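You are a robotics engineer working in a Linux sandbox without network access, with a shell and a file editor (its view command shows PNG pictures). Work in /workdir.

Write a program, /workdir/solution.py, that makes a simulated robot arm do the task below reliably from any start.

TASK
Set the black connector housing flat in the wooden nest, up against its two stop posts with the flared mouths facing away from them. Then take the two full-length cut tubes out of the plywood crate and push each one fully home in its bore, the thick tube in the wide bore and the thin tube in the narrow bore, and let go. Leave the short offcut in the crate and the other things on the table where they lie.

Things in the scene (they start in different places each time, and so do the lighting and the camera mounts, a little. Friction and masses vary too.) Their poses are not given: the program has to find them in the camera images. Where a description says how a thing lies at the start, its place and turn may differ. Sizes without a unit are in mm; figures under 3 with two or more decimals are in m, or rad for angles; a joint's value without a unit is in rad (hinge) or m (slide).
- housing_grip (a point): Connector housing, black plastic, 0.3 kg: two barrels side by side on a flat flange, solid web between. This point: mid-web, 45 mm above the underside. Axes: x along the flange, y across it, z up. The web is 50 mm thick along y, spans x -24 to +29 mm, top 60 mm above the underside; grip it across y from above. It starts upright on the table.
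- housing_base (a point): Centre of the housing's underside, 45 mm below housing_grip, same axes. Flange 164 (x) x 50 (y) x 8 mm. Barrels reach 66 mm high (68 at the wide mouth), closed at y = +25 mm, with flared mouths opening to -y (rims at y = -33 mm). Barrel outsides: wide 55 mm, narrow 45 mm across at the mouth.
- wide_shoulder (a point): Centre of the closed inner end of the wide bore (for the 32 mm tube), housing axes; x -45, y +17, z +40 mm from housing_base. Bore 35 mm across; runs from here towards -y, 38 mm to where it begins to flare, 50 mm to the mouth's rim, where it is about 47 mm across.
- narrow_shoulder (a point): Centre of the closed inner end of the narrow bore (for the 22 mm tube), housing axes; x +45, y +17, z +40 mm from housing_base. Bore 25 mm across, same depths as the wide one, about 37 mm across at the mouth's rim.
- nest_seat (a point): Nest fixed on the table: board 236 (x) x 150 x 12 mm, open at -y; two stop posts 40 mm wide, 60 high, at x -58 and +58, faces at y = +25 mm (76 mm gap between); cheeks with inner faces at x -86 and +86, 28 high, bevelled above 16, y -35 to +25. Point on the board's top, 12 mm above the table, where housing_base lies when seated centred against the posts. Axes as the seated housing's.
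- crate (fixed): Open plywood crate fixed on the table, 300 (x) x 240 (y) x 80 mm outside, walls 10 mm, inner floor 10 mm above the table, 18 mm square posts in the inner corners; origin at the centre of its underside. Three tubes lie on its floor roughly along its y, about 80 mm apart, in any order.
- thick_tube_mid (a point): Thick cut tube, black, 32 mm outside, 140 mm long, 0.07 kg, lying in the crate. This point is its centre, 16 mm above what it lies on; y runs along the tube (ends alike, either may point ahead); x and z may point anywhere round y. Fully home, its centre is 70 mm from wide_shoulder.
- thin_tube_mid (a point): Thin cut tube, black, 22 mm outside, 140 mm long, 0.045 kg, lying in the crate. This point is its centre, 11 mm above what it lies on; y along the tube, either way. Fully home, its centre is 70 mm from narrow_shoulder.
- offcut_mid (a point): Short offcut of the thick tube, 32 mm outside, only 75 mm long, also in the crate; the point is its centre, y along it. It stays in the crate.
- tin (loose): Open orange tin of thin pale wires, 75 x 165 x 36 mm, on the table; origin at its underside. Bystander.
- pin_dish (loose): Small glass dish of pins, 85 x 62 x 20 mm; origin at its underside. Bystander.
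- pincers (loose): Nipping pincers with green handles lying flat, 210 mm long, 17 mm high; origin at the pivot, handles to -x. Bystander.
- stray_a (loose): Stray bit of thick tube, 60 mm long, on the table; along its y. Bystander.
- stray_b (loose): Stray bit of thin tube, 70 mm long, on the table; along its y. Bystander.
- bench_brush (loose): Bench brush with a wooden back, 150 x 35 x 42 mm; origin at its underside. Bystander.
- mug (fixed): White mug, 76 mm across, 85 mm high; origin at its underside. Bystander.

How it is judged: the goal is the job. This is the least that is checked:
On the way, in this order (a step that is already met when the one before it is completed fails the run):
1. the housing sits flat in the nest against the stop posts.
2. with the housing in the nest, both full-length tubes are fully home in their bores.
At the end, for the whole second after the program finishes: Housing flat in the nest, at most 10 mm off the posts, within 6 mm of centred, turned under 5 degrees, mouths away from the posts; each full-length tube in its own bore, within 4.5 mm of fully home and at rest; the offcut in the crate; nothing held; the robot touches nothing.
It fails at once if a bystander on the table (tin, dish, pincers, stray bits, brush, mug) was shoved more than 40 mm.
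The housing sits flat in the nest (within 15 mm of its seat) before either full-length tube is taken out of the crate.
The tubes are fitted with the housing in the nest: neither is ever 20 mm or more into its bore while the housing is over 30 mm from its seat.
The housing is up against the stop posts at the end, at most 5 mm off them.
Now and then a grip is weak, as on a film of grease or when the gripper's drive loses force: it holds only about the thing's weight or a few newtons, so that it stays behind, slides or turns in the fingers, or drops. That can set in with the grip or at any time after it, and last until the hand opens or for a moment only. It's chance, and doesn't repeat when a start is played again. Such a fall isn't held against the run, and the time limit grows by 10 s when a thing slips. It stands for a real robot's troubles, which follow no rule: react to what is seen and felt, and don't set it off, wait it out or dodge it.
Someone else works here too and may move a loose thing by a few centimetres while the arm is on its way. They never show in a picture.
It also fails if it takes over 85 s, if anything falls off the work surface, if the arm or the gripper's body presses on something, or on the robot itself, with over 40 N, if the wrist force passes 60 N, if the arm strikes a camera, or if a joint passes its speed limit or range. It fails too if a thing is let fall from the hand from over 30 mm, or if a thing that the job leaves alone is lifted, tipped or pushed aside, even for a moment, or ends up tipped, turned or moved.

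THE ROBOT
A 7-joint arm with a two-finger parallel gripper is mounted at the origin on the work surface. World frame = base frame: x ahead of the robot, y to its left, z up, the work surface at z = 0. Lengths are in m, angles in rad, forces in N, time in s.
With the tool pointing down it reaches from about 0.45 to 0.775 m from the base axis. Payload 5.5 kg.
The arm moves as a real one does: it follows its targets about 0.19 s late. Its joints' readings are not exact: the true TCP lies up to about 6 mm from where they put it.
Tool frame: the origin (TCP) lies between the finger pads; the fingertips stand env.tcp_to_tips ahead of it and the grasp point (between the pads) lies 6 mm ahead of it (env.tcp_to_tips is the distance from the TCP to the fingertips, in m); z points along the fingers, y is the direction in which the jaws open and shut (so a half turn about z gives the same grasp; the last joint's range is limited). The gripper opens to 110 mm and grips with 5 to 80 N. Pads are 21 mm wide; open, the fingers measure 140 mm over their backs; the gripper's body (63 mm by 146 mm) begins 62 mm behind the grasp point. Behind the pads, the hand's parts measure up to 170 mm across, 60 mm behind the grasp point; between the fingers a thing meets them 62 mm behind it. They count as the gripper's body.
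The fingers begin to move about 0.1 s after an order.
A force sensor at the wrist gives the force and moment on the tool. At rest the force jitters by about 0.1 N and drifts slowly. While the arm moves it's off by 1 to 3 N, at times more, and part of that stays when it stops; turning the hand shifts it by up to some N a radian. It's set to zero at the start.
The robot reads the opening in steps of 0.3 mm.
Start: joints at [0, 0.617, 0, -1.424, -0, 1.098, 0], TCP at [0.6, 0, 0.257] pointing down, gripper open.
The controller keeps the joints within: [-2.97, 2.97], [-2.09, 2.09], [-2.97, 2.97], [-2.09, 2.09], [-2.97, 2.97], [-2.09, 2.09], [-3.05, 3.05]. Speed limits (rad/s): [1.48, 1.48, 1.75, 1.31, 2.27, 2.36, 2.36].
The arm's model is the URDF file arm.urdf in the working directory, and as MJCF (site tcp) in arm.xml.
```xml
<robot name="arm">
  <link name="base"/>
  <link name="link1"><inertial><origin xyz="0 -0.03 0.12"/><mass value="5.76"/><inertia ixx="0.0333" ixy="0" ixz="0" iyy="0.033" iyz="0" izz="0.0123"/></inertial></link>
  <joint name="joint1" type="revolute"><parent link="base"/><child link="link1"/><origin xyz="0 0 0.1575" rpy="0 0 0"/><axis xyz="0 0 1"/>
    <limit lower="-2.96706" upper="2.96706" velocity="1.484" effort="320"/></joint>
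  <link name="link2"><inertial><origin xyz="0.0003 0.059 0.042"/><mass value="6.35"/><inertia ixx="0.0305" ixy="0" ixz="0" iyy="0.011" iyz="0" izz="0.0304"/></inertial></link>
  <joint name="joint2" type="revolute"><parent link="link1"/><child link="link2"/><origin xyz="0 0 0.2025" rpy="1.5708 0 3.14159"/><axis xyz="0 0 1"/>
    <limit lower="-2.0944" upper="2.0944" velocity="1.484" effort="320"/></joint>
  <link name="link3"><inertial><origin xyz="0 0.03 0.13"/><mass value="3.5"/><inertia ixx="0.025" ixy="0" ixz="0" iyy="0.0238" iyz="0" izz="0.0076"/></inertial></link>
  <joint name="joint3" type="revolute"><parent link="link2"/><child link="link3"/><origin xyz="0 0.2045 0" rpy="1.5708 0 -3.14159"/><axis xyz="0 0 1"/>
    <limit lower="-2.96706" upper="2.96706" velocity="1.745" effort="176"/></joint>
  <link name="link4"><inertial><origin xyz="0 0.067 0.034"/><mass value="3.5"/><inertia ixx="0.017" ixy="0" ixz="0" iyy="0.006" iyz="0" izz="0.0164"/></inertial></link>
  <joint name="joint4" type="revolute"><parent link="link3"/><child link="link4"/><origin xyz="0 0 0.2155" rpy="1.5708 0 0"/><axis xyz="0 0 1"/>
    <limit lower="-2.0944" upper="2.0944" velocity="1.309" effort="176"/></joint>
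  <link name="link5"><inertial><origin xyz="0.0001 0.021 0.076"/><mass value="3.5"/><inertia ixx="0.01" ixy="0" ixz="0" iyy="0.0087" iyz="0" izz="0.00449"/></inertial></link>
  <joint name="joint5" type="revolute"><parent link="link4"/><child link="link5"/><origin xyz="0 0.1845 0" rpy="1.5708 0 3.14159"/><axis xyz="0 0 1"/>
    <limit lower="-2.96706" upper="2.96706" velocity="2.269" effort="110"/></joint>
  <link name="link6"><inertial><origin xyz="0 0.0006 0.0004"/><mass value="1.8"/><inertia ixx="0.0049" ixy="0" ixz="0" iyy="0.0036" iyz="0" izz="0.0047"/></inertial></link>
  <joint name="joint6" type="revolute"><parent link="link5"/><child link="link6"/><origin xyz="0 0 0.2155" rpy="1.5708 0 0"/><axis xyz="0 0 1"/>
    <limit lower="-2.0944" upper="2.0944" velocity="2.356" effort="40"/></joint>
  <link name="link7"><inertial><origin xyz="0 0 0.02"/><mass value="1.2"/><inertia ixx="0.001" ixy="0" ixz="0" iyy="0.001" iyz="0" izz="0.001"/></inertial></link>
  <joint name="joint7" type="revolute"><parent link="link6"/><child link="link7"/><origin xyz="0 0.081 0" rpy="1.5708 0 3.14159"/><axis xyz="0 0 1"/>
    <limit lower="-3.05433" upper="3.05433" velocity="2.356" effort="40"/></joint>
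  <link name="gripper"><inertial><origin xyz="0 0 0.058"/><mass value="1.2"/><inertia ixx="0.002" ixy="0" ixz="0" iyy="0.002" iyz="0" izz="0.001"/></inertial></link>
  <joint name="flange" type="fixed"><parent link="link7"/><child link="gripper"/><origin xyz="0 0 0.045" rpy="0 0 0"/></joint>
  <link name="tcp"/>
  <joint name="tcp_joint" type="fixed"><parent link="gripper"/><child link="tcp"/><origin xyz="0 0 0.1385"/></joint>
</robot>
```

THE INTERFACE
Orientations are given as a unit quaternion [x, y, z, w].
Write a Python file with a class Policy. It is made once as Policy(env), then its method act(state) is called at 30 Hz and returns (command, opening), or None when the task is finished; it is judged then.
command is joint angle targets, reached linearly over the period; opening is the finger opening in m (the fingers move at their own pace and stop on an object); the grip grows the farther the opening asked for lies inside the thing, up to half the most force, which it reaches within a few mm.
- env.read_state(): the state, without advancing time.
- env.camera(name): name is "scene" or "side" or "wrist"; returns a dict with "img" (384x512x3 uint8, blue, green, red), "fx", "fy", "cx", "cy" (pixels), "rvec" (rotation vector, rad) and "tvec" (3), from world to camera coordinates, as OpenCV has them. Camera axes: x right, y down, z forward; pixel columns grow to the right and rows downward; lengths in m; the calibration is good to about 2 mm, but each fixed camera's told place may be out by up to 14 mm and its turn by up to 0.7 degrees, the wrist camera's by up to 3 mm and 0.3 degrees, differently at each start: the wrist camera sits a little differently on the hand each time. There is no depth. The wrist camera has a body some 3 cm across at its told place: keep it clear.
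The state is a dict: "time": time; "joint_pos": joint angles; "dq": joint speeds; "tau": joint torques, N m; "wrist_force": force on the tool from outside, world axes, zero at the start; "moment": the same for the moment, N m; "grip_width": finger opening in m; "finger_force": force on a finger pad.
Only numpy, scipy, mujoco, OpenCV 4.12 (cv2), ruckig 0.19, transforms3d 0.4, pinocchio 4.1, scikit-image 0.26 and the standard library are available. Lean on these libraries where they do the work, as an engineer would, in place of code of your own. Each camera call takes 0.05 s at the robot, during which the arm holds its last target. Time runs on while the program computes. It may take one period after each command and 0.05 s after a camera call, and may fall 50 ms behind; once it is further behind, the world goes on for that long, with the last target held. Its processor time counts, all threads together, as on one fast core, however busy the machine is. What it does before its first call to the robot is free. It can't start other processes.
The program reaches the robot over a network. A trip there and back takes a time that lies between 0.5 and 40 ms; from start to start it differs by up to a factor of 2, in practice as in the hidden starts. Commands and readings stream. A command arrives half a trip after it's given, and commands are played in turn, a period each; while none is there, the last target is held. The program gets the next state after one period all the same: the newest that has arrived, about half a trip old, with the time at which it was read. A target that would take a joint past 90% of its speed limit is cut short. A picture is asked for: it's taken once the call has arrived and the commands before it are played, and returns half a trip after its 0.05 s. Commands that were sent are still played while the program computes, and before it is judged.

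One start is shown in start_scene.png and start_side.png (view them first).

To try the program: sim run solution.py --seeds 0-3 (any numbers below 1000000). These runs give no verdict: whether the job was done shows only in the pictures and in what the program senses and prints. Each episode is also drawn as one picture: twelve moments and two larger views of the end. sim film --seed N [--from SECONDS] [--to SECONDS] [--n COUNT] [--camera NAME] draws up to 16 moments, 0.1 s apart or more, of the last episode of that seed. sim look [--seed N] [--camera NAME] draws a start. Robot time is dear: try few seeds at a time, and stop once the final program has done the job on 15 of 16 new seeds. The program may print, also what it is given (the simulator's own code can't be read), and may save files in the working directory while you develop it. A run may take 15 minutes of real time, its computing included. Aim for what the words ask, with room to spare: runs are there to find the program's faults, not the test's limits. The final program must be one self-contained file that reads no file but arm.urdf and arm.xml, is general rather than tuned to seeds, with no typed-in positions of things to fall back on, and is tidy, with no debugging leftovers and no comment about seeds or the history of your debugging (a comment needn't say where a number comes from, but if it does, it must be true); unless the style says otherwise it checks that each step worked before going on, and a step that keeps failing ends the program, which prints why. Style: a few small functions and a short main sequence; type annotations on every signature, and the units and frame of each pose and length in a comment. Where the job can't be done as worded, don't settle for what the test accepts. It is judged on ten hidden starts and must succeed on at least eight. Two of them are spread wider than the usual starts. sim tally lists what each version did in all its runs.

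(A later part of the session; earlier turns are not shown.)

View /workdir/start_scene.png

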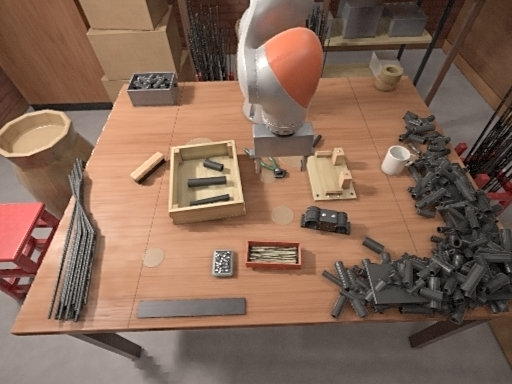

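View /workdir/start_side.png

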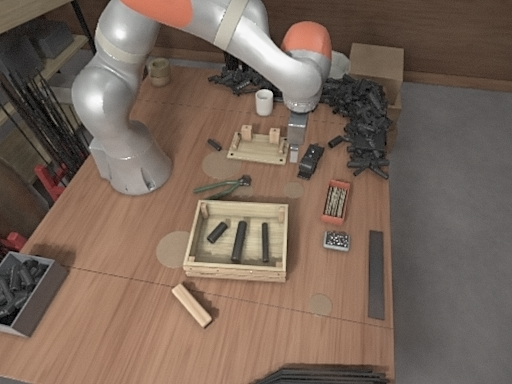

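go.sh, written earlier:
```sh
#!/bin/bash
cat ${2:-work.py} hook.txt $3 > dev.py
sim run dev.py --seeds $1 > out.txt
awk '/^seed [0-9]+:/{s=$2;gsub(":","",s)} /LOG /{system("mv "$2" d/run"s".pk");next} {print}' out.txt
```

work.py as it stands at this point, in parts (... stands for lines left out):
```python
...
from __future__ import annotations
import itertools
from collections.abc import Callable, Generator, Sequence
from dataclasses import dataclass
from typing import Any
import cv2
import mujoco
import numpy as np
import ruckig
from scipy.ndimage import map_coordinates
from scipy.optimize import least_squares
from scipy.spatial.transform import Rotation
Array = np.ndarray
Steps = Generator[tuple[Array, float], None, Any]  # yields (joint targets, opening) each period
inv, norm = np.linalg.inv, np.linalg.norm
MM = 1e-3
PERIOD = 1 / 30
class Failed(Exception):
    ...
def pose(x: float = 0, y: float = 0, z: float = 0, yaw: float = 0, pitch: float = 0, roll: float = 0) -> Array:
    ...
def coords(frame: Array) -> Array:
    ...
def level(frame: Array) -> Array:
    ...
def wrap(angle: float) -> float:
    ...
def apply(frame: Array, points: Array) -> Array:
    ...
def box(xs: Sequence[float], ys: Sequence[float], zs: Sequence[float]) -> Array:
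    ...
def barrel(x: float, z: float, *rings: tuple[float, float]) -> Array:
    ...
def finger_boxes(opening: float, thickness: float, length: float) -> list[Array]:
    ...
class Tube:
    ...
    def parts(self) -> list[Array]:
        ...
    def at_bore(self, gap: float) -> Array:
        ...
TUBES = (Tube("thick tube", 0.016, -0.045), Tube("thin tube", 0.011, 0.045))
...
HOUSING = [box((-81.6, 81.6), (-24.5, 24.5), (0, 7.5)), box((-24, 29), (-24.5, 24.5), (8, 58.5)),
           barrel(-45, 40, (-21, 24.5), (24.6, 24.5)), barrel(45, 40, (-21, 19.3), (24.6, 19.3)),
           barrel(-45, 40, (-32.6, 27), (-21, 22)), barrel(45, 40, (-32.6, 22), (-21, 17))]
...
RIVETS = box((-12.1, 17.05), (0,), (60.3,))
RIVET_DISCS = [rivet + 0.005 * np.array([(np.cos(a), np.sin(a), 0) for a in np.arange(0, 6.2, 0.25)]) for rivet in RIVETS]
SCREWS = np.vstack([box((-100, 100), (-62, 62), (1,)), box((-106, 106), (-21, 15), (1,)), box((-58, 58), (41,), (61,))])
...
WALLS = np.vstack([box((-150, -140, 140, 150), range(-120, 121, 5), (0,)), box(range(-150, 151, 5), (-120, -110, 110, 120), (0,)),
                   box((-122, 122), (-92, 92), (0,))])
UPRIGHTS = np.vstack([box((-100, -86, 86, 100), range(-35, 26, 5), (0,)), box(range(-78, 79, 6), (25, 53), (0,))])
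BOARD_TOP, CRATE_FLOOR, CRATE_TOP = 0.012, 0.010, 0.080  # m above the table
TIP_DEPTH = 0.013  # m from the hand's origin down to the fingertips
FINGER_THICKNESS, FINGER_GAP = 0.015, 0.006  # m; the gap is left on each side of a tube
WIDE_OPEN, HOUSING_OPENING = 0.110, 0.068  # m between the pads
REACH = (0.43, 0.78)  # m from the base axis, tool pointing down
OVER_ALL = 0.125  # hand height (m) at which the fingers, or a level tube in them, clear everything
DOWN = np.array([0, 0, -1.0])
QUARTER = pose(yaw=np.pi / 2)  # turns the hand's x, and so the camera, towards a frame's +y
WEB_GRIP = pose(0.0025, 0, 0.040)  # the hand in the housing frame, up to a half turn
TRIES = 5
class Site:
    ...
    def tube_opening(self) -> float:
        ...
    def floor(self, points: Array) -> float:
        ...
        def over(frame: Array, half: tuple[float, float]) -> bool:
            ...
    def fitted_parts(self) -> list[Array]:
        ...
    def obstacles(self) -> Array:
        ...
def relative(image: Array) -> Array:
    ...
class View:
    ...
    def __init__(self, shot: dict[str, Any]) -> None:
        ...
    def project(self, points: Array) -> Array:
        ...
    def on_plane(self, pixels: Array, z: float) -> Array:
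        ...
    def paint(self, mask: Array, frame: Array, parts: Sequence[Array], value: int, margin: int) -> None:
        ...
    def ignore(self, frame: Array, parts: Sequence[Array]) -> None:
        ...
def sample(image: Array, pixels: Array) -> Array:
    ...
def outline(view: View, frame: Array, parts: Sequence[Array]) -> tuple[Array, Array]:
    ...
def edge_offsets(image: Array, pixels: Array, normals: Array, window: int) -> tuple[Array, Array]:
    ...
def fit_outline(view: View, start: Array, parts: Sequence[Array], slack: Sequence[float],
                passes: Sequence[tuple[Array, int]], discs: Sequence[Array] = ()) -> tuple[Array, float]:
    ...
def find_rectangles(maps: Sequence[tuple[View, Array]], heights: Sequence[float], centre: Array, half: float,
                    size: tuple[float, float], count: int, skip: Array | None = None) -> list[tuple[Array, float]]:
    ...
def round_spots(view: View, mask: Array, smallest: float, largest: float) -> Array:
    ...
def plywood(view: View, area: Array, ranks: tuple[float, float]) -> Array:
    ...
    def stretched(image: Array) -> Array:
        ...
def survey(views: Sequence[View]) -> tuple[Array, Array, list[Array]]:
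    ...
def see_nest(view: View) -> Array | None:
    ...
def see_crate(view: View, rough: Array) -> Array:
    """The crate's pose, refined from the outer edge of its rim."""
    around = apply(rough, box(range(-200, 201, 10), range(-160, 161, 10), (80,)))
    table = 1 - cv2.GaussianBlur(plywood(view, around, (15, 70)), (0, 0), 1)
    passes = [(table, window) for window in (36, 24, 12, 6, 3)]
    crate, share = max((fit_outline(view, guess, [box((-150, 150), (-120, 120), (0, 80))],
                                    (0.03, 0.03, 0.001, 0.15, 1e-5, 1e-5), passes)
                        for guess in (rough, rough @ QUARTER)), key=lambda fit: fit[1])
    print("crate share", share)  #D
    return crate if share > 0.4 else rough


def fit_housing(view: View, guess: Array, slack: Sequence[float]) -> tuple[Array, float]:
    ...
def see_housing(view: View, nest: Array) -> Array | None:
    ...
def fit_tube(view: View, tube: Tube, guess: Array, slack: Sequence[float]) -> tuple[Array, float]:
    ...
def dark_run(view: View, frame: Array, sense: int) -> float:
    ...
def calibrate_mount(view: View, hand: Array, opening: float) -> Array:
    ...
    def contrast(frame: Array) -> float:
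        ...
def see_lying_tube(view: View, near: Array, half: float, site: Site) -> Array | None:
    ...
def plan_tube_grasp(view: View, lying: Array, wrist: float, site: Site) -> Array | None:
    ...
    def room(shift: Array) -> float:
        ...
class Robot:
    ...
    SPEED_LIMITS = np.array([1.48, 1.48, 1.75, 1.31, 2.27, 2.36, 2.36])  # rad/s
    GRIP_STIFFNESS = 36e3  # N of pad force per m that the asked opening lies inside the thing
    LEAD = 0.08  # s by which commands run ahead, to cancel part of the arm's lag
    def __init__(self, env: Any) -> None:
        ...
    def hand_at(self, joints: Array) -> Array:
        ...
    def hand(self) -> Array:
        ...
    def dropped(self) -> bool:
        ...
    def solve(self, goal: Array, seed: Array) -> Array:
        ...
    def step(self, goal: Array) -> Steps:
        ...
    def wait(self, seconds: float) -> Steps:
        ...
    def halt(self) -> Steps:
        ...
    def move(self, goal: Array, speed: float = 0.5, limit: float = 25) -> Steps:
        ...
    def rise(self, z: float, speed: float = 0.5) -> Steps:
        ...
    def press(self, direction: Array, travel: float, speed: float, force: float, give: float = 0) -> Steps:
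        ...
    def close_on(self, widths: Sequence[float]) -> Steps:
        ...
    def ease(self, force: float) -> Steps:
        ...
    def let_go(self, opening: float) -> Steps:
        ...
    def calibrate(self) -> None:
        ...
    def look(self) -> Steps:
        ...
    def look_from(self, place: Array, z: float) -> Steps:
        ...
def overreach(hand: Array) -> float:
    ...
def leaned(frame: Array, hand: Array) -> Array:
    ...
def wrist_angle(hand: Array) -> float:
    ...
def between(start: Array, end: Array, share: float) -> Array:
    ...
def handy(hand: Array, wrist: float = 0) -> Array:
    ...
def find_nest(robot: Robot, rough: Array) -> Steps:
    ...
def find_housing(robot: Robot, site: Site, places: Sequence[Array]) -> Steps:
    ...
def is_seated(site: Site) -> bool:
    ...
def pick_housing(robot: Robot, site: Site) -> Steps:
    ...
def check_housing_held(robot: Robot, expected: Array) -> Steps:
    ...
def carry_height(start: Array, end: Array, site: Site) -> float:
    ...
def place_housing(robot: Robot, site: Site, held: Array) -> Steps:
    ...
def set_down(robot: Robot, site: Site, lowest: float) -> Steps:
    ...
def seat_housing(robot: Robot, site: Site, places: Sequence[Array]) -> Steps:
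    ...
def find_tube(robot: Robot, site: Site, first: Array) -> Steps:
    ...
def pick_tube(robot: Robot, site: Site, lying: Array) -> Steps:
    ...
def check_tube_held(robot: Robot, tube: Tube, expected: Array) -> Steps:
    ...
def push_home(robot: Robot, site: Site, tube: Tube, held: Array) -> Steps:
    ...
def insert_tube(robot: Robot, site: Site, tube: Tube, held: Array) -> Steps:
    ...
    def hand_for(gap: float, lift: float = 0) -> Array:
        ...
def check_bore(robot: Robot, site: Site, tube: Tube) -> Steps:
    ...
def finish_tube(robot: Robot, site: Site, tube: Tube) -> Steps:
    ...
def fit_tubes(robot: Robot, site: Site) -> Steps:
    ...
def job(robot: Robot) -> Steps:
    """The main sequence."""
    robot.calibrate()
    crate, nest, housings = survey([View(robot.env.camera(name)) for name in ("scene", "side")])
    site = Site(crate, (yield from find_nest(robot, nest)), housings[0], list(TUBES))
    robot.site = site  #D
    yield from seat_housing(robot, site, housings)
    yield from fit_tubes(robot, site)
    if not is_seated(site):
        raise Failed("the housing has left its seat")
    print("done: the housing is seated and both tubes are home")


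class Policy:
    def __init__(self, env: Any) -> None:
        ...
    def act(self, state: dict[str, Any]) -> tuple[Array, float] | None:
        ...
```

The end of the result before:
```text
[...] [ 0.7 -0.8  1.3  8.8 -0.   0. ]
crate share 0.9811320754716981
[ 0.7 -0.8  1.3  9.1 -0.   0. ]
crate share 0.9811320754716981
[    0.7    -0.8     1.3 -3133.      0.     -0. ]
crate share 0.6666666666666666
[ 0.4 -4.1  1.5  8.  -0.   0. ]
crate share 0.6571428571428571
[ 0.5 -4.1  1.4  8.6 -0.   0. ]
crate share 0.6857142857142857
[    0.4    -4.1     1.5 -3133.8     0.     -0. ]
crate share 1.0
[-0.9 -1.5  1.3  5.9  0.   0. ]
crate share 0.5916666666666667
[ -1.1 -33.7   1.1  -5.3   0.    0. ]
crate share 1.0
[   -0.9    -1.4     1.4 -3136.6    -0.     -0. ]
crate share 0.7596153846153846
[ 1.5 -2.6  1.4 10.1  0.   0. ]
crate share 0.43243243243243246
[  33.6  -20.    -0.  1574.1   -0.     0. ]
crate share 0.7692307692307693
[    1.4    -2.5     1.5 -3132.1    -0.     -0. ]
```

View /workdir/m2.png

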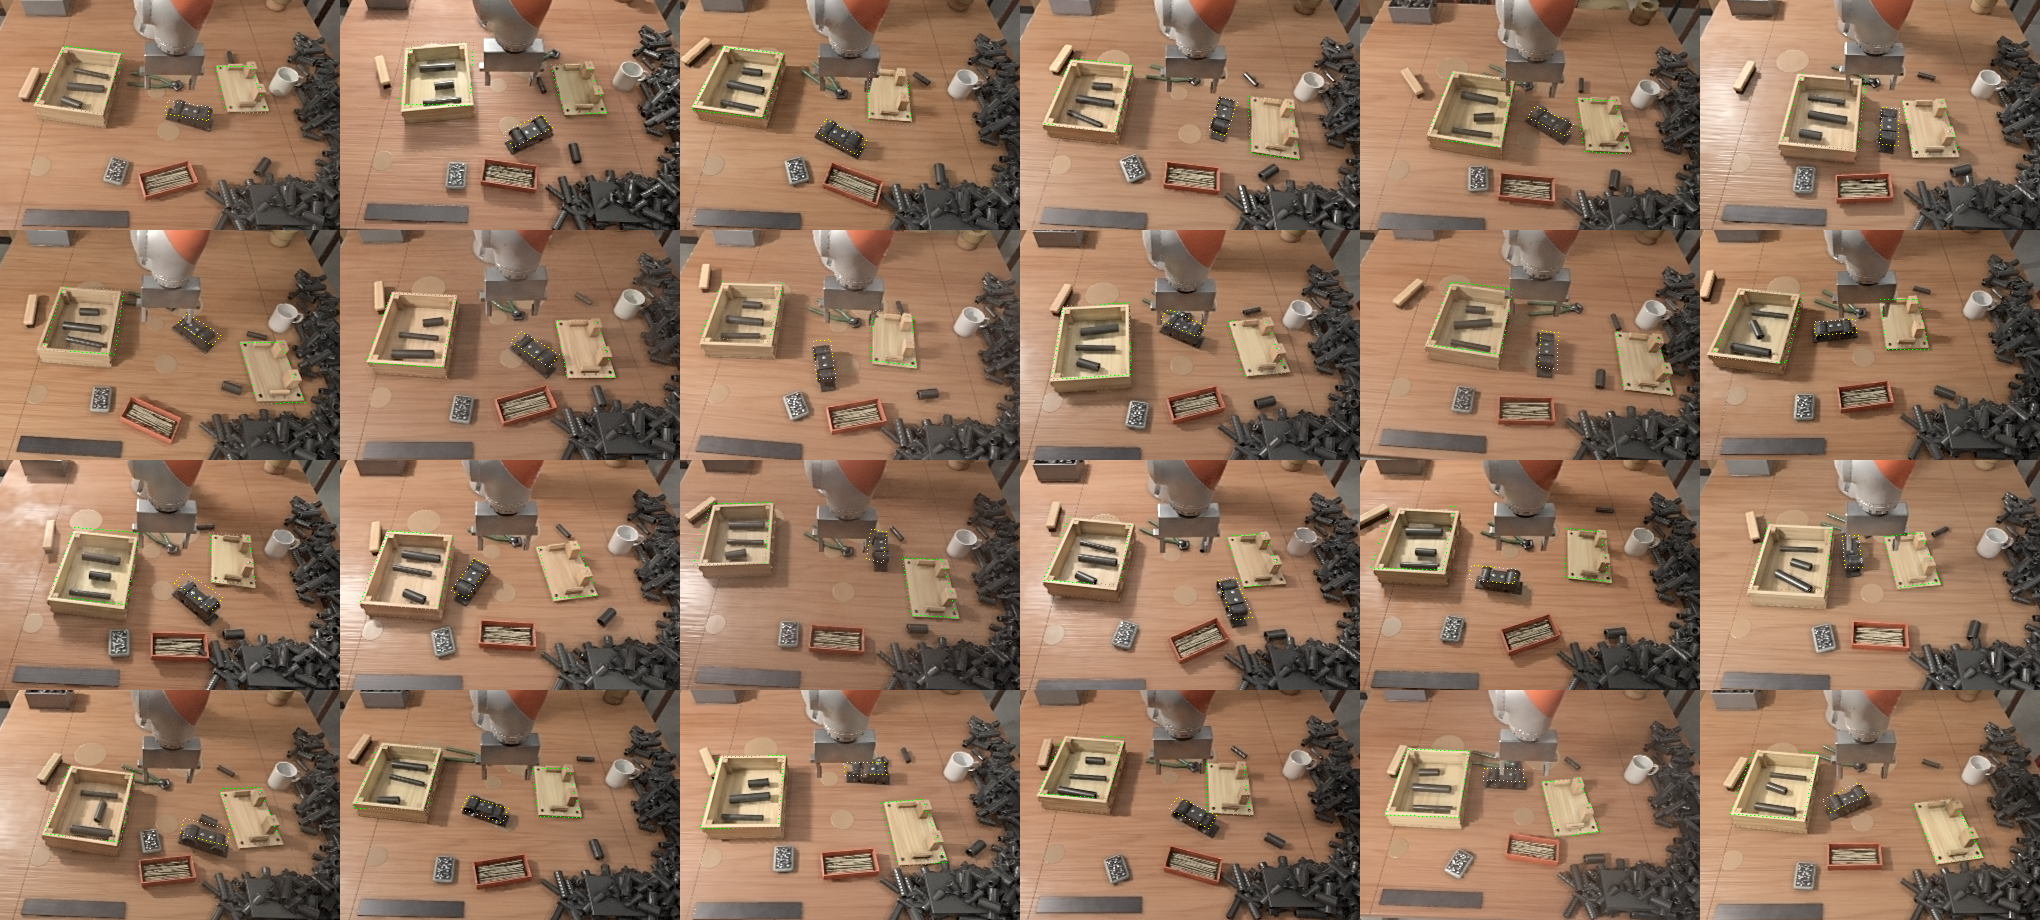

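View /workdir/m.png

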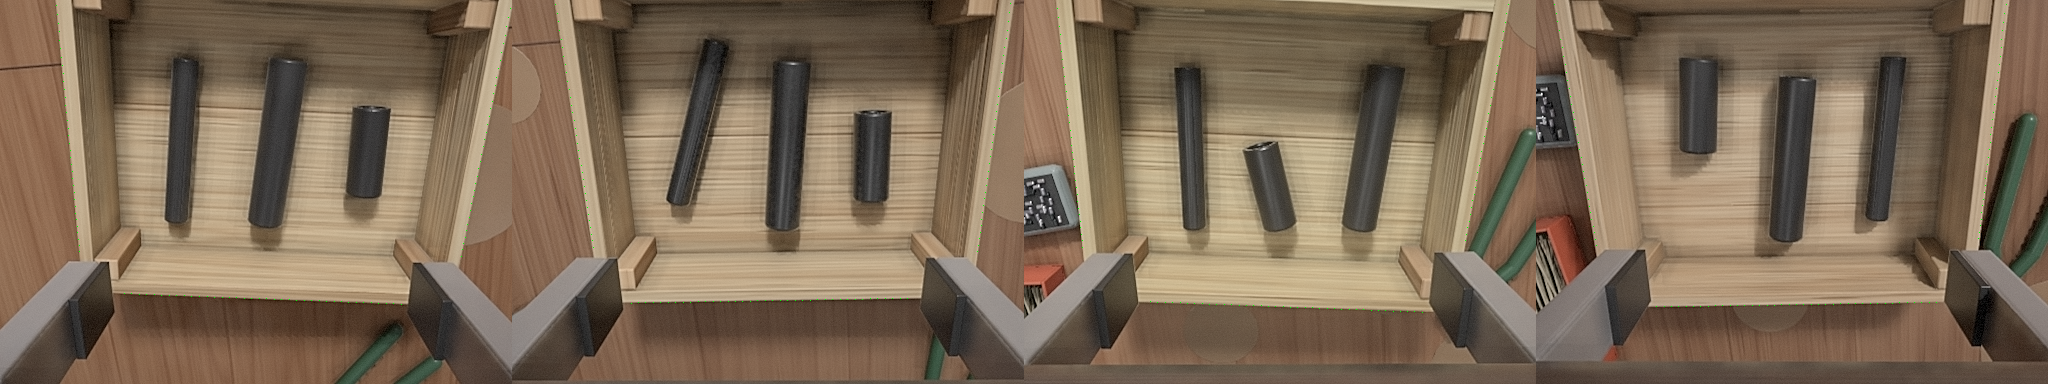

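```bash
cd /workdir; python - <<'E'
s=open('work.py').read()
s=s.replace("for guess in (rough, rough @ QUARTER))","for guess in (rough @ pose(y=-0.012), rough @ pose(y=0.012)))").replace("crate if share > 0.4","crate if share > 0.55").replace("(0.03, 0.03, 0.001, 0.15, 1e-5, 1e-5)","(0.03, 0.03, 1e-5, 0.15, 1e-5, 1e-5)")
s=s.replace("""    site = Site(crate, (yield from find_nest(robot, nest)), housings[0], list(TUBES))""","""    nest = yield from find_nest(robot, nest)
    site = Site(pose(z=nest[2, 3] - BOARD_TOP) @ crate, nest, housings[0], list(TUBES))""")
open('work.py','w').write(s)
E
./go.sh 6-13 | grep -vE "cand|flat|drawn|survey|carry|printed|crate " | cut -c1-190
```

```text
seed 6: ran (49.61 s, 0.14 s of it while the program computed)
  peaks (forces smoothed over 0.04 s; joint_speed as a share of its limit): {'wrist_N': 24.07, 'joint_speed': 0.7}
    [  2.6|4] nest [612.4 377.5  16.6  72.    0.    0. ] [ 0.2  0.5  0.4 -0.7  0.   0. ]
    [  6.9|6] housing [  483.5   117.6     5.  -2307.6     0.      0. ]
    [  9.2|7] held 0.89 [ -0.5   0.2  -3.1   0.2 -12.5   6.9]
    [ 11.9|8] held 0.93 [-0.4 -0.1  0.2  4.2  7.2  0.5]
    [ 13.8|8] touch True [-0.1  0.1 -1.7  0.1  0.3 -0. ]
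    [ 15.4|8] posts True [-0.2  3.4 -1.9 -0.2  1.  -1.1]
    [ 16.5|9] seat [  4.7   0.4  -1.9   0.5 -83.    3.7]
    [ 17.0|10] housing [612.7 377.9  17.   72.5   0.    0. ]
    [ 19.2|11] held 0.64 [-0.2 -1.3 -3.5 -1.7 27.3 10.5]
    [ 19.8|11] the housing was missed or has slipped
    [ 20.8|12] seat [  4.8   0.2  -1.6   0.3 -83.5   5. ]
    [ 21.3|13] housing [612.7 377.5  17.   70.6   0.    0. ]
    [ 23.6|14] held 0.92 [  0.3  -0.1  -1.    3.1 -17.7   1.5]
    [ 25.1|15] held 0.88 [  1.6   0.1  -2.6   1.7 -49.8   3.4]
    [ 27.2|15] touch True [-0.1 -0.1 -2.7 -0.   0.4 -0.2]
    [ 28.8|15] posts True [-0.1  3.4 -2.8 -0.3  0.8 -1.2]
    [ 29.9|16] seat [  4.8   0.4  -1.8   0.2 -82.2   3.9]
    [ 30.5|17] housing [612.8 377.9  17.   72.4   0.    0. ]
    [ 32.7|18] held 0.91 [  0.4  -0.   -1.1   1.4 -19.9   2.6]
    [ 34.3|19] held 0.88 [  1.6   0.1  -2.5   0.3 -48.9   3.1]
    [ 36.4|19] touch True [-0.1 -0.  -2.7 -0.   0.4 -0.2]
    [ 38.0|19] posts True [-0.1  3.4 -2.8 -0.3  0.9 -1.2]
    [ 39.1|20] seat [  4.8   0.4  -1.8   0.4 -82.3   4.4]
    [ 39.6|21] housing [612.8 377.9  17.   72.1   0.    0. ]
    [ 41.9|22] held 0.91 [  0.4  -0.   -1.2   1.4 -20.5   2.8]
    [ 43.4|23] held 0.88 [  1.6   0.1  -2.5   0.3 -49.    3.1]
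    [ 45.5|23] touch True [-0.1 -0.  -2.5 -0.   0.2 -0.1]
    [ 47.1|23] posts True [-0.1  3.4 -2.7 -0.3  0.8 -1.2]
    [ 48.2|24] seat [  4.8   0.4  -1.8   0.3 -82.1   3.6]
    [ 48.2|24] giving up: the housing would not seat in the nest
seed 7: ran (45.45 s, 0.31 s of it while the program computed)
  peaks (forces smoothed over 0.04 s; joint_speed as a share of its limit): {'wrist_N': 23.23, 'joint_speed': 0.7}
    [  2.5|4] nest [569.2 268.   16.2  -0.5   0.    0. ] [-0.1  0.4  0.1  0.   0.   0. ]
    [  6.2|6] housing [  608.8    86.1     4.3 -2371.8     0.      0. ]
    [  8.4|7] held 0.92 [-0.   0.1 -1.4 -0.2 -7.5  6.1]
    [ 11.4|8] held 0.93 [-0.1 -0.1 -1.5  3.1 -9.   3.6]
    [ 13.2|8] touch True [-0.1 -0.   0.1  0.   0.2 -0.1]
    [ 14.9|8] posts True [-0.2  3.6 -0.1 -0.4  0.9 -1.1]
    [ 16.1|9] seat [-0.5 -0.  -0.   0.9  0.   0. ]
    [ 19.1|11] room 22 [0. 0. 0.] 22
    [ 21.6|12] held thick tube 0.91 [    0.      0.      0.  -1570.8     0.      0. ] [   -0.4    -0.1     1.6 -1571.7     0.      6.6]
    [ 23.8|13] housing [-0.1 -0.1 -0.  -0.7  0.   0. ]
    [ 25.4|14] held thick tube 0.95 [   -0.4    -0.1     1.6 -1571.7     0.      6.6] [   -0.3     0.1     0.6 -1569.5    -0.     -5.3]
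    [ 28.0|14] insert True [-0.1  1.  -0.1 -0.4  0.6 -1.1]
    [ 29.8|15] bore thick tube 0.99 0 [ 0.3  0.7 -3.4  5.3 -0.3 67.4] [-0.  -0.2 -0.  -0.2  0.   0. ]
    [ 32.6|17] room 15 [0. 0. 0.] 15
    [ 35.1|18] held thin tube 1.0 [   -0.      0.     -5.  -1570.8     0.     -0.1] [    0.6    -0.1    -3.3 -1568.      0.     36.5]
    [ 37.0|19] housing [-0.2  0.2 -0.   1.3  0.   0. ]
    [ 38.6|20] held thin tube 1.0 [    0.6    -0.1    -3.3 -1568.      0.     36.5] [    0.9     0.     -4.3 -1568.1     0.    -21. ]
    [ 39.3|21] held thin tube 1.0 [    0.9     0.     -4.3 -1568.1     0.    -21. ] [    0.8     0.     -4.3 -1567.9     0.    -22.6]
    [ 41.9|21] insert True [-0.   1.  -0.1 -0.3  0.5 -1.1]
    [ 43.7|22] bore thick tube 0.99 0 [ 0.4  0.8 -3.4  4.8 -0.3 67.7] [-0.  -0.1 -0.  -0.8  0.   0. ]
    [ 44.1|23] bore thin tube 1.0 -2 [  0.2   0.2  -3.4 -12.5   0.7  65.6] [ 0.  -0.2 -0.  -0.1  0.   0. ]
    [ 44.1|23] done: the housing is seated and both tubes are home
seed 8: ran (69.28 s, 0.3 s of it while the program computed)
  peaks (forces smoothed over 0.04 s; joint_speed as a share of its limit): {'wrist_N': 22.41, 'joint_speed': 0.7}; upsets: ['housing was moved 16 mm at 3.3 s']
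    [  2.5|4] nest [482.4 182.2  15.4 -55.7   0.    0. ] [-0.2  0.4  0.3 -1.3  0.   0. ]
    [  4.7|6] housing [635.8 -51.8   3.7 223.9   0.    0. ]
    [  7.0|7] held 0.9 [  0.9  -0.1  -1.3  -0.4 -27.5  -0.9]
    [  9.4|8] held 0.91 [  2.2  -0.2  -2.5  -3.2 -55.9  -2.6]
    [ 11.3|8] touch True [-0.1 -0.1 -3.4  0.   0.2 -0.1]
    [ 12.9|8] posts True [-0.2  3.1 -3.5 -0.4  0.8 -0.9]
    [ 14.0|9] seat [  4.2  -0.2  -2.   -0.8 -71.2  -0.9]
    [ 14.5|10] housing [482.7 182.2  15.7 -56.4   0.    0. ]
    [ 16.7|11] held 0.91 [  2.7  -0.1  -4.   -1.  -74.7   1.3]
    [ 18.3|12] held 0.96 [-1.6 -0.   1.5 -0.6 35.7 -0.4]
    [ 20.2|12] touch True [ 0.1 -0.  -0.7 -0.  -0.  -0.1]
    [ 21.7|12] posts True [ 0.   3.  -0.9 -0.3  0.4 -0.8]
    [ 22.9|13] seat [  4.2  -0.2  -2.2   1.  -74.5   1.1]
    [ 23.4|14] housing [486.3 182.1  13.6 -56.7 -70.2  -0.3]
    [ 25.7|15] held 0.91 [-1.8 -0.1 -1.  -0.5 13.   1.4]
    [ 27.3|16] held 0.94 [-2.3 -0.2 -2.3  0.6 17.1  1.2]
    [ 29.3|16] touch True [-0.1 -0.  -2.2  0.   0.3 -0.1]
    [ 30.8|16] posts True [-0.1  2.9 -2.3 -0.2  0.5 -0.7]
    [ 31.9|17] seat [  4.2  -0.1  -2.3   0.4 -74.1   1.5]
    [ 32.4|18] housing [482.6 182.2  15.7 -56.7   0.    0. ]
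    [ 34.6|19] held 0.87 [  2.8  -0.1  -4.1  -0.7 -77.4   1.6]
    [ 36.1|20] held 0.96 [-1.7 -0.   1.6 -0.6 38.2 -0.6]
    [ 38.2|20] touch False [-0. -0. -4. -0.  0. -0.]
    [ 39.7|20] posts True [ 0.   3.  -4.  -0.4  0.3 -0.7]
    [ 40.9|21] seat [ 0.6 -0.4 -0.   0.4  0.   0. ]
    [ 43.9|23] room 17 [0. 0. 0.] 17
    [ 46.4|24] held thin tube 0.96 [    0.      0.     -5.  -1570.8     0.     -0.1] [   -0.5    -0.2    -3.4 -1573.6    -0.     36.8]
    [ 48.4|25] housing [ 1.2 -0.1 -0.   3.9  0.   0. ]
    [ 50.0|26] held thin tube 0.96 [   -0.5    -0.2    -3.4 -1573.6    -0.     36.8] [   -0.3    -0.1    -3.5 -1571.2    -0.1    10.5]
    [ 52.7|26] insert True [-0.   0.7 -0.   0.   0.1 -0.1]
    [ 54.4|27] bore thin tube 0.99 -2 [  1.4  -0.1  -3.9 -12.4   0.7  70. ] [ 1.2 -0.4 -0.  -0.1  0.   0. ]
    [ 57.2|29] room 32 [0. 0. 0.] 32
    [ 59.8|30] held thick tube 0.99 [    0.      0.     -0.  -1570.8     0.     -0.1] [    0.4     0.1     1.1 -1567.2     0.     10.6]
    [ 61.7|31] housing [ 1.2 -0.5 -0.   0.8  0.   0. ]
    [ 63.3|32] held thick tube 0.97 [    0.4     0.1     1.1 -1567.2     0.     10.6] [    0.4    -0.      0.1 -1564.8    -0.      0.3]
    [ 65.8|32] insert True [-0.   0.6 -0.  -0.1  0.2 -0.2]
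    [ 67.6|33] bore thick tube 0.8 6 [ 1.6  0.7 -3.8  4.4 -0.3 69.4] [ 1.3 -0.5  0.  -0.1  0.   0. ]
    [ 67.9|34] bore thin tube 0.99 -2 [  1.4   0.   -3.9 -11.7   0.7  70.4] [ 1.2 -0.4 -0.  -0.7  0.   0. ]
    [ 67.9|34] done: the housing is seated and both tubes are home
seed 9: ran (44.75 s, 0.3 s of it while the program computed)
  peaks (forces smoothed over 0.04 s; joint_speed as a share of its limit): {'wrist_N': 23.1, 'joint_speed': 0.7}; upsets: ['housing was moved 22 mm at 3.2 s']
    [  2.5|4] nest [524.7 298.8  16.4 107.1   0.    0. ] [-0.1 -0.1 -0.  -0.4  0.   0. ]
    [  6.3|6] housing [  457.1     8.6     4.4 -2062.3     0.      0. ]
    [  8.6|7] held 0.87 [-1.8 -0.2 -0.9  1.3 17.9  4.8]
    [ 11.2|8] held 0.96 [ -0.3  -0.1  -3.    2.9 -22.7   7.4]
    [ 13.0|8] touch True [-0.1 -0.  -1.9  0.   0.2 -0.1]
    [ 14.4|8] posts True [-0.1  2.4 -2.1 -0.3  0.6 -1. ]
    [ 15.5|9] seat [ 0.5 -0.9  0.  -1.5  0.   0. ]
    [ 18.5|11] room 21 [0. 0. 0.] 21
    [ 21.1|12] held thick tube 0.99 [   -0.      0.     -0.1 -1570.8     0.      0.1] [   -1.1     0.      0.4 -1570.5    -0.     23. ]
    [ 23.1|13] housing [ 0.9 -0.6 -0.   0.8  0.   0. ]
    [ 24.7|14] held thick tube 0.96 [   -1.1     0.      0.4 -1570.5    -0.     23. ] [   -1.      0.1    -0.2 -1572.5     0.      6.8]
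    [ 27.3|14] insert True [-0.   0.6 -0.  -0.   0.2 -0.2]
    [ 29.0|15] bore thick tube 1.0 1 [ 1.1  0.1 -3.7  9.7 -0.5 67.1] [ 0.8 -0.5  0.   1.   0.   0. ]
    [ 31.9|17] room 27 [0. 0. 0.] 27
    [ 34.4|18] held thin tube 1.0 [    0.      0.     -5.  -1570.8     0.      0. ] [   -0.1    -0.1    -2.8 -1569.8    -0.     43. ]
    [ 36.4|19] housing [ 0.6 -0.2  0.   0.9  0.   0. ]
    [ 38.0|20] held thin tube 0.97 [   -0.1    -0.1    -2.8 -1569.8    -0.     43. ] [    0.1    -0.     -3.6 -1571.9     0.1    -7.3]
    [ 38.7|21] held thin tube 0.99 [    0.1    -0.     -3.6 -1571.9     0.1    -7.3] [    0.      0.     -3.8 -1573.3     0.1    -4.9]
    [ 41.2|21] insert True [-0.   0.6 -0.  -0.   0.2 -0.2]
    [ 43.0|22] bore thick tube 1.0 1 [ 1.2  0.3 -3.7  9.1 -0.6 66.8] [ 0.8 -0.6  0.  -0.1  0.   0. ]
    [ 43.4|23] bore thin tube 1.0 -4 [ 1.  -0.  -3.5 -9.   0.5 66.2] [ 0.8 -0.6  0.  -0.2  0.   0. ]
    [ 43.4|23] done: the housing is seated and both tubes are home
seed 10: ran (44.08 s, 0.29 s of it while the program computed)
  peaks (forces smoothed over 0.04 s; joint_speed as a share of its limit): {'wrist_N': 25.71, 'joint_speed': 0.7}
    [  2.6|4] nest [590.6 400.   16.8 -59.7   0.    0. ] [ 0.2  0.1  0.1 -0.5  0.   0. ]
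    [  5.0|6] housing [593.8  63.3   4.8 -46.1   0.    0. ]
    [  7.2|7] held 0.91 [  0.3  -0.2  -2.1   2.6 -28.8   1.5]
    [  9.9|8] held 0.95 [  0.3  -0.2  -2.1   1.5 -26.8   1.4]
    [ 11.6|8] touch True [-0.1 -0.1  0.7 -0.   0.3 -0.2]
    [ 13.2|8] posts True [-0.1  3.1  0.5 -0.3  0.9 -1.4]
    [ 14.3|9] seat [-0.5 -0.4  0.   0.3  0.   0. ]
    [ 17.4|11] room 21 [0. 0. 0.] 21
    [ 19.9|12] held thin tube 0.99 [    0.      0.     -5.  -1570.8     0.      0.1] [   -0.8    -0.2    -3.9 -1571.8     0.     23.5]
    [ 22.1|13] housing [-0.4 -0.1  0.   3.4  0.   0. ]
    [ 23.7|14] held thin tube 0.97 [   -0.8    -0.2    -3.9 -1571.8     0.     23.5] [   -0.6    -0.1    -4.9 -1570.7    -0.    -19.1]
    [ 24.3|15] held thin tube 0.99 [   -0.6    -0.1    -4.9 -1570.7    -0.    -19.1] [   -0.6    -0.1    -5.1 -1570.6    -0.    -18.5]
    [ 26.9|15] insert True [-0.   0.8 -0.1 -0.3  0.6 -1.3]
    [ 28.8|16] bore thin tube 1.0 -3 [ -0.4   0.2  -3.9 -21.5   1.2  72. ] [-0.2 -0.3  0.  -0.7  0.   0. ]
    [ 31.7|18] room 16 [0. 0. 0.] 16
    [ 34.2|19] held thick tube 0.96 [    0.      0.     -0.  -1570.8     0.      0.1] [    0.3    -0.2     1.  -1569.9    -0.     -1.9]
    [ 36.2|20] housing [-0.1 -0.4  0.   0.3  0.   0. ]
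    [ 37.8|21] held thick tube 0.95 [    0.3    -0.2     1.  -1569.9    -0.     -1.9] [    0.6    -0.2    -0.  -1567.7     0.    -32.5]
    [ 40.6|21] insert True [-0.1  2.7 -0.1 -0.1  0.6 -1. ]
    [ 42.3|22] bore thick tube 1.0 1 [ 0.2  0.7 -3.4  4.3 -0.3 68.4] [-0.1 -0.4  0.  -1.1  0.   0. ]
    [ 42.7|23] bore thin tube 1.0 -3 [ -0.4   0.3  -3.9 -21.6   1.1  72.2] [-0.1 -0.3  0.  -3.2  0.   0. ]
    [ 42.7|23] done: the housing is seated and both tubes are home
seed 11: ran (61.9 s, 0.3 s of it while the program computed)
  peaks (forces smoothed over 0.04 s; joint_speed as a share of its limit): {'wrist_N': 22.62, 'joint_speed': 0.7}
    [  2.6|4] nest [459.1 172.9  15.4  19.8   0.    0. ] [-0.3  0.2  0.2 -0.2  0.   0. ]
    [  4.7|6] housing [ 507.6  -86.2    3.5 1703.7    0.     0. ]
    [  6.9|7] held 0.92 [  0.5  -0.1  -1.5  -1.4 -12.   -1.5]
    [  9.8|8] held 0.96 [  0.5  -0.1  -1.8  -1.  -14.6  -0.3]
    [ 11.5|8] touch True [-0.1 -0.  -0.2  0.   0.2 -0.1]
    [ 13.1|8] posts True [-0.1  3.4 -0.3 -0.3  0.5 -0.6]
    [ 14.2|9] seat [  3.8   1.1  -1.4   2.8 -70.8  19.8]
    [ 14.7|10] housing [458.9 172.8  15.5  19.7   0.    0. ]
    [ 17.0|11] held 0.92 [  0.6  -0.2  -1.7   2.4 -26.5   0.5]
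    [ 18.5|12] held 0.96 [  0.8  -0.1  -2.    0.1 -30.3   1.7]
    [ 20.4|12] touch True [-0.1 -0.  -0.2  0.   0.2 -0.1]
    [ 22.0|12] posts True [-0.1  3.4 -0.3 -0.3  0.5 -0.6]
    [ 23.1|13] seat [  3.9   1.   -1.6   3.  -76.4  19.6]
    [ 23.6|14] housing [462.3 173.8  14.1  21.9 -69.5  12.8]
    [ 25.9|15] held 0.8 [-1.4 -0.2 -1.8 -1.5  3.6 -0.2]
    [ 27.5|16] held 0.96 [-3.  -0.2 -0.2 -1.6 38.6 -0.2]
    [ 29.6|16] touch True [-0.1 -0.  -2.1 -0.   0.2 -0.1]
    [ 31.2|16] posts True [-0.2  3.2 -2.2 -0.4  0.7 -0.6]
    [ 32.3|17] seat [ 0.2 -0.2 -0.  -0.1  0.   0. ]
    [ 35.3|19] room 19 [0. 0. 0.] 19
    [ 37.8|20] held thin tube 0.97 [    0.      0.     -5.  -1570.8     0.     -0.1] [   -0.8    -0.2    -3.5 -1567.6     0.     73.1]
    [ 40.0|21] housing [ 0.5  0.2 -0.   0.3  0.   0. ]
    [ 41.7|22] held thin tube 0.96 [   -0.8    -0.2    -3.5 -1567.6     0.     73.1] [   -0.6     0.1    -4.7 -1571.7     0.3    14.6]
    [ 42.4|23] held thin tube 0.96 [   -0.6     0.1    -4.7 -1571.7     0.3    14.6] [   -0.7     0.1    -4.8 -1573.6     0.3    14.7]
    [ 45.0|23] insert True [-0.1  0.8 -0.1 -0.5  0.5 -0.9]
    [ 46.8|24] bore thin tube 1.0 -3 [ 1.1  0.  -3.3 -9.1  0.6 64.9] [ 0.7 -0.2 -0.   0.5  0.   0. ]
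    [ 49.6|26] room 16 [0. 0. 0.] 16
    [ 52.2|27] held thick tube 0.99 [   -0.      0.      0.  -1570.8     0.      0.1] [    0.5     0.      2.3 -1570.2    -0.     17.5]
    [ 54.1|28] housing [ 0.6 -0.2 -0.  -2.2  0.   0. ]
    [ 55.8|29] held thick tube 0.96 [    0.5     0.      2.3 -1570.2    -0.     17.5] [    0.7     0.1     1.3 -1569.7    -0.     -8.9]
    [ 58.4|29] insert True [-0.   0.4 -0.   0.  20.  -0. ]
    [ 60.2|30] bore thick tube 0.93 26 [ 1.   0.6 -4.1 11.8 -0.8 70.9] [ 0.7 -0.2 -0.  -2.2  0.   0. ]
    [ 60.5|31] bore thin tube 1.0 -3 [ 1.1  0.2 -3.3 -8.   0.4 65.1] [ 0.7 -0.2 -0.  -1.5  0.   0. ]
    [ 60.5|31] done: the housing is seated and both tubes are home
seed 12: ran (42.01 s, 0.24 s of it while the program computed)
  peaks (forces smoothed over 0.04 s; joint_speed as a share of its limit): {'wrist_N': 23.27, 'joint_speed': 0.7}
    [  2.4|4] nest [ 461.   282.4   15.3 -138.9    0.     0. ] [ 0.1  0.3  0.4 -0.5  0.   0. ]
    [  4.6|6] housing [  658.6   123.2     3.8 -2357.3     0.      0. ]
    [  6.8|7] held 0.95 [-1.1  0.   0.1 -1.3 13.3  1.8]
    [  9.6|8] held 0.93 [-1.3  0.   0.2 -1.3 12.5  1.4]
    [ 11.6|8] touch True [ 0.   0.  -1.2  0.  -0.2  0.2]
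    [ 13.0|8] posts True [ 0.1 -2.8 -1.4 -0.2 -0.7  1.1]
    [ 14.2|9] seat [-1.  -0.7  0.   0.3  0.   0. ]
    [ 17.1|11] room 25 [0. 0. 0.] 25
    [ 19.6|12] held thin tube 1.0 [    0.      0.     -5.  -1570.8     0.     -0.1] [    0.4    -0.1    -4.2 -1571.8    -0.     21.7]
    [ 21.4|13] housing [-0.  -0.4 -0.   0.7  0.   0. ]
    [ 23.0|14] held thin tube 1.0 [    0.4    -0.1    -4.2 -1571.8    -0.     21.7] [    0.4    -0.1    -3.9 -1571.1    -0.      3.9]
    [ 25.6|14] insert True [-0.   0.6 -0.  -0.   0.1 -0.2]
    [ 27.3|15] bore thin tube 0.97 -3 [ -0.6  -0.5  -4.  -19.2   1.2  69.6] [-0.1 -0.5 -0.   1.5  0.   0. ]
    [ 30.1|17] room 25 [0. 0. 0.] 25
    [ 32.6|18] held thick tube 0.97 [    0.      0.     -0.1 -1570.8     0.      0. ] [    0.3    -0.1     0.3 -1570.9     0.      3.6]
    [ 34.4|19] housing [-0.  -0.5 -0.  -0.5  0.   0. ]
    [ 36.0|20] held thick tube 0.97 [    0.3    -0.1     0.3 -1570.9     0.      3.6] [    0.5    -0.2     0.6 -1567.1    -0.     -9.2]
    [ 38.6|20] insert True [-0.   0.6 -0.   0.   0.2 -0.2]
    [ 40.3|21] bore thick tube 0.95 0 [ 0.4 -0.1 -3.8  4.6 -0.3 69.5] [-0.1 -0.5  0.   0.4  0.   0. ]
    [ 40.6|22] bore thin tube 1.0 -4 [ -0.6  -0.3  -4.  -16.9   1.1  69.7] [-0.1 -0.5 -0.   1.   0.   0. ]
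    [ 40.6|22] done: the housing is seated and both tubes are home
seed 13: ran (44.36 s, 0.23 s of it while the program computed)
  peaks (forces smoothed over 0.04 s; joint_speed as a share of its limit): {'wrist_N': 23.63, 'joint_speed': 0.7}; upsets: ['housing was moved 32 mm at 0.7 s']
    [  2.6|4] nest [515.6 237.5  16.  140.3   0.    0. ] [-0.1  0.1  0.1 -0.2  0.   0. ]
    [  5.2|6] housing [ 558.7 -118.3    4.1 -530.5    0.     0. ]
    [  7.5|7] held 0.89 [  0.3  -0.   -2.8   1.1 -36.3   0.7]
    [ 10.4|8] held 0.96 [ 0.3 -0.1  0.8 -1.2  1.5  0.7]
    [ 12.5|8] touch True [-0.1 -0.  -2.9 -0.   0.3 -0.1]
    [ 13.9|8] posts True [-0.1  2.8 -3.  -0.4  0.6 -0.8]
    [ 15.1|9] seat [ 0.8 -0.7  0.   0.8  0.   0. ]
    [ 18.0|11] room 16 [0. 0. 0.] 16
    [ 20.5|12] held thick tube 0.97 [    0.      0.     -0.  -1570.8     0.      0.1] [   -0.9     0.      0.4 -1568.3    -0.     22.8]
    [ 22.8|13] housing [ 1.  -0.5  0.  -0.2  0.   0. ]
    [ 24.5|14] held thick tube 0.97 [   -0.9     0.      0.4 -1568.3    -0.     22.8] [   -0.9     0.2    -0.3 -1570.7     0.1    14.4]
    [ 27.0|14] insert True [-0.1  0.5 -0.  -0.1  0.2 -0.3]
    [ 28.8|15] bore thick tube 1.0 0 [ 1.2  0.1 -3.9  9.5 -0.5 66.7] [ 1.  -0.5  0.   1.   0.   0. ]
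    [ 31.6|17] room 54 [0. 0. 0.] 54
    [ 34.1|18] held thin tube 1.0 [   -0.      0.     -5.  -1570.8     0.      0. ] [   -0.      0.     -2.8 -1570.1    -0.     36. ]
    [ 35.9|19] housing [ 0.8 -0.2  0.   2.4  0.   0. ]
    [ 37.6|20] held thin tube 0.99 [   -0.      0.     -2.8 -1570.1    -0.     36. ] [    0.1     0.1    -3.6 -1570.5     0.    -12.8]
    [ 38.2|21] held thin tube 0.99 [    0.1     0.1    -3.6 -1570.5     0.    -12.8] [    0.1     0.1    -3.7 -1571.6    -0.    -13. ]
    [ 40.8|21] insert True [-0.   0.6 -0.   0.   0.1 -0.2]
    [ 42.6|22] bore thick tube 1.0 0 [ 1.4  0.2 -3.8  9.4 -0.6 66.6] [ 1.  -0.5  0.  -1.3  0.   0. ]
    [ 43.0|23] bore thin tube 1.0 -3 [  1.   -0.4  -3.6 -16.    1.   66.3] [ 1.1 -0.5  0.   0.2  0.   0. ]
    [ 43.0|23] done: the housing is seated and both tubes are home
8 run
```

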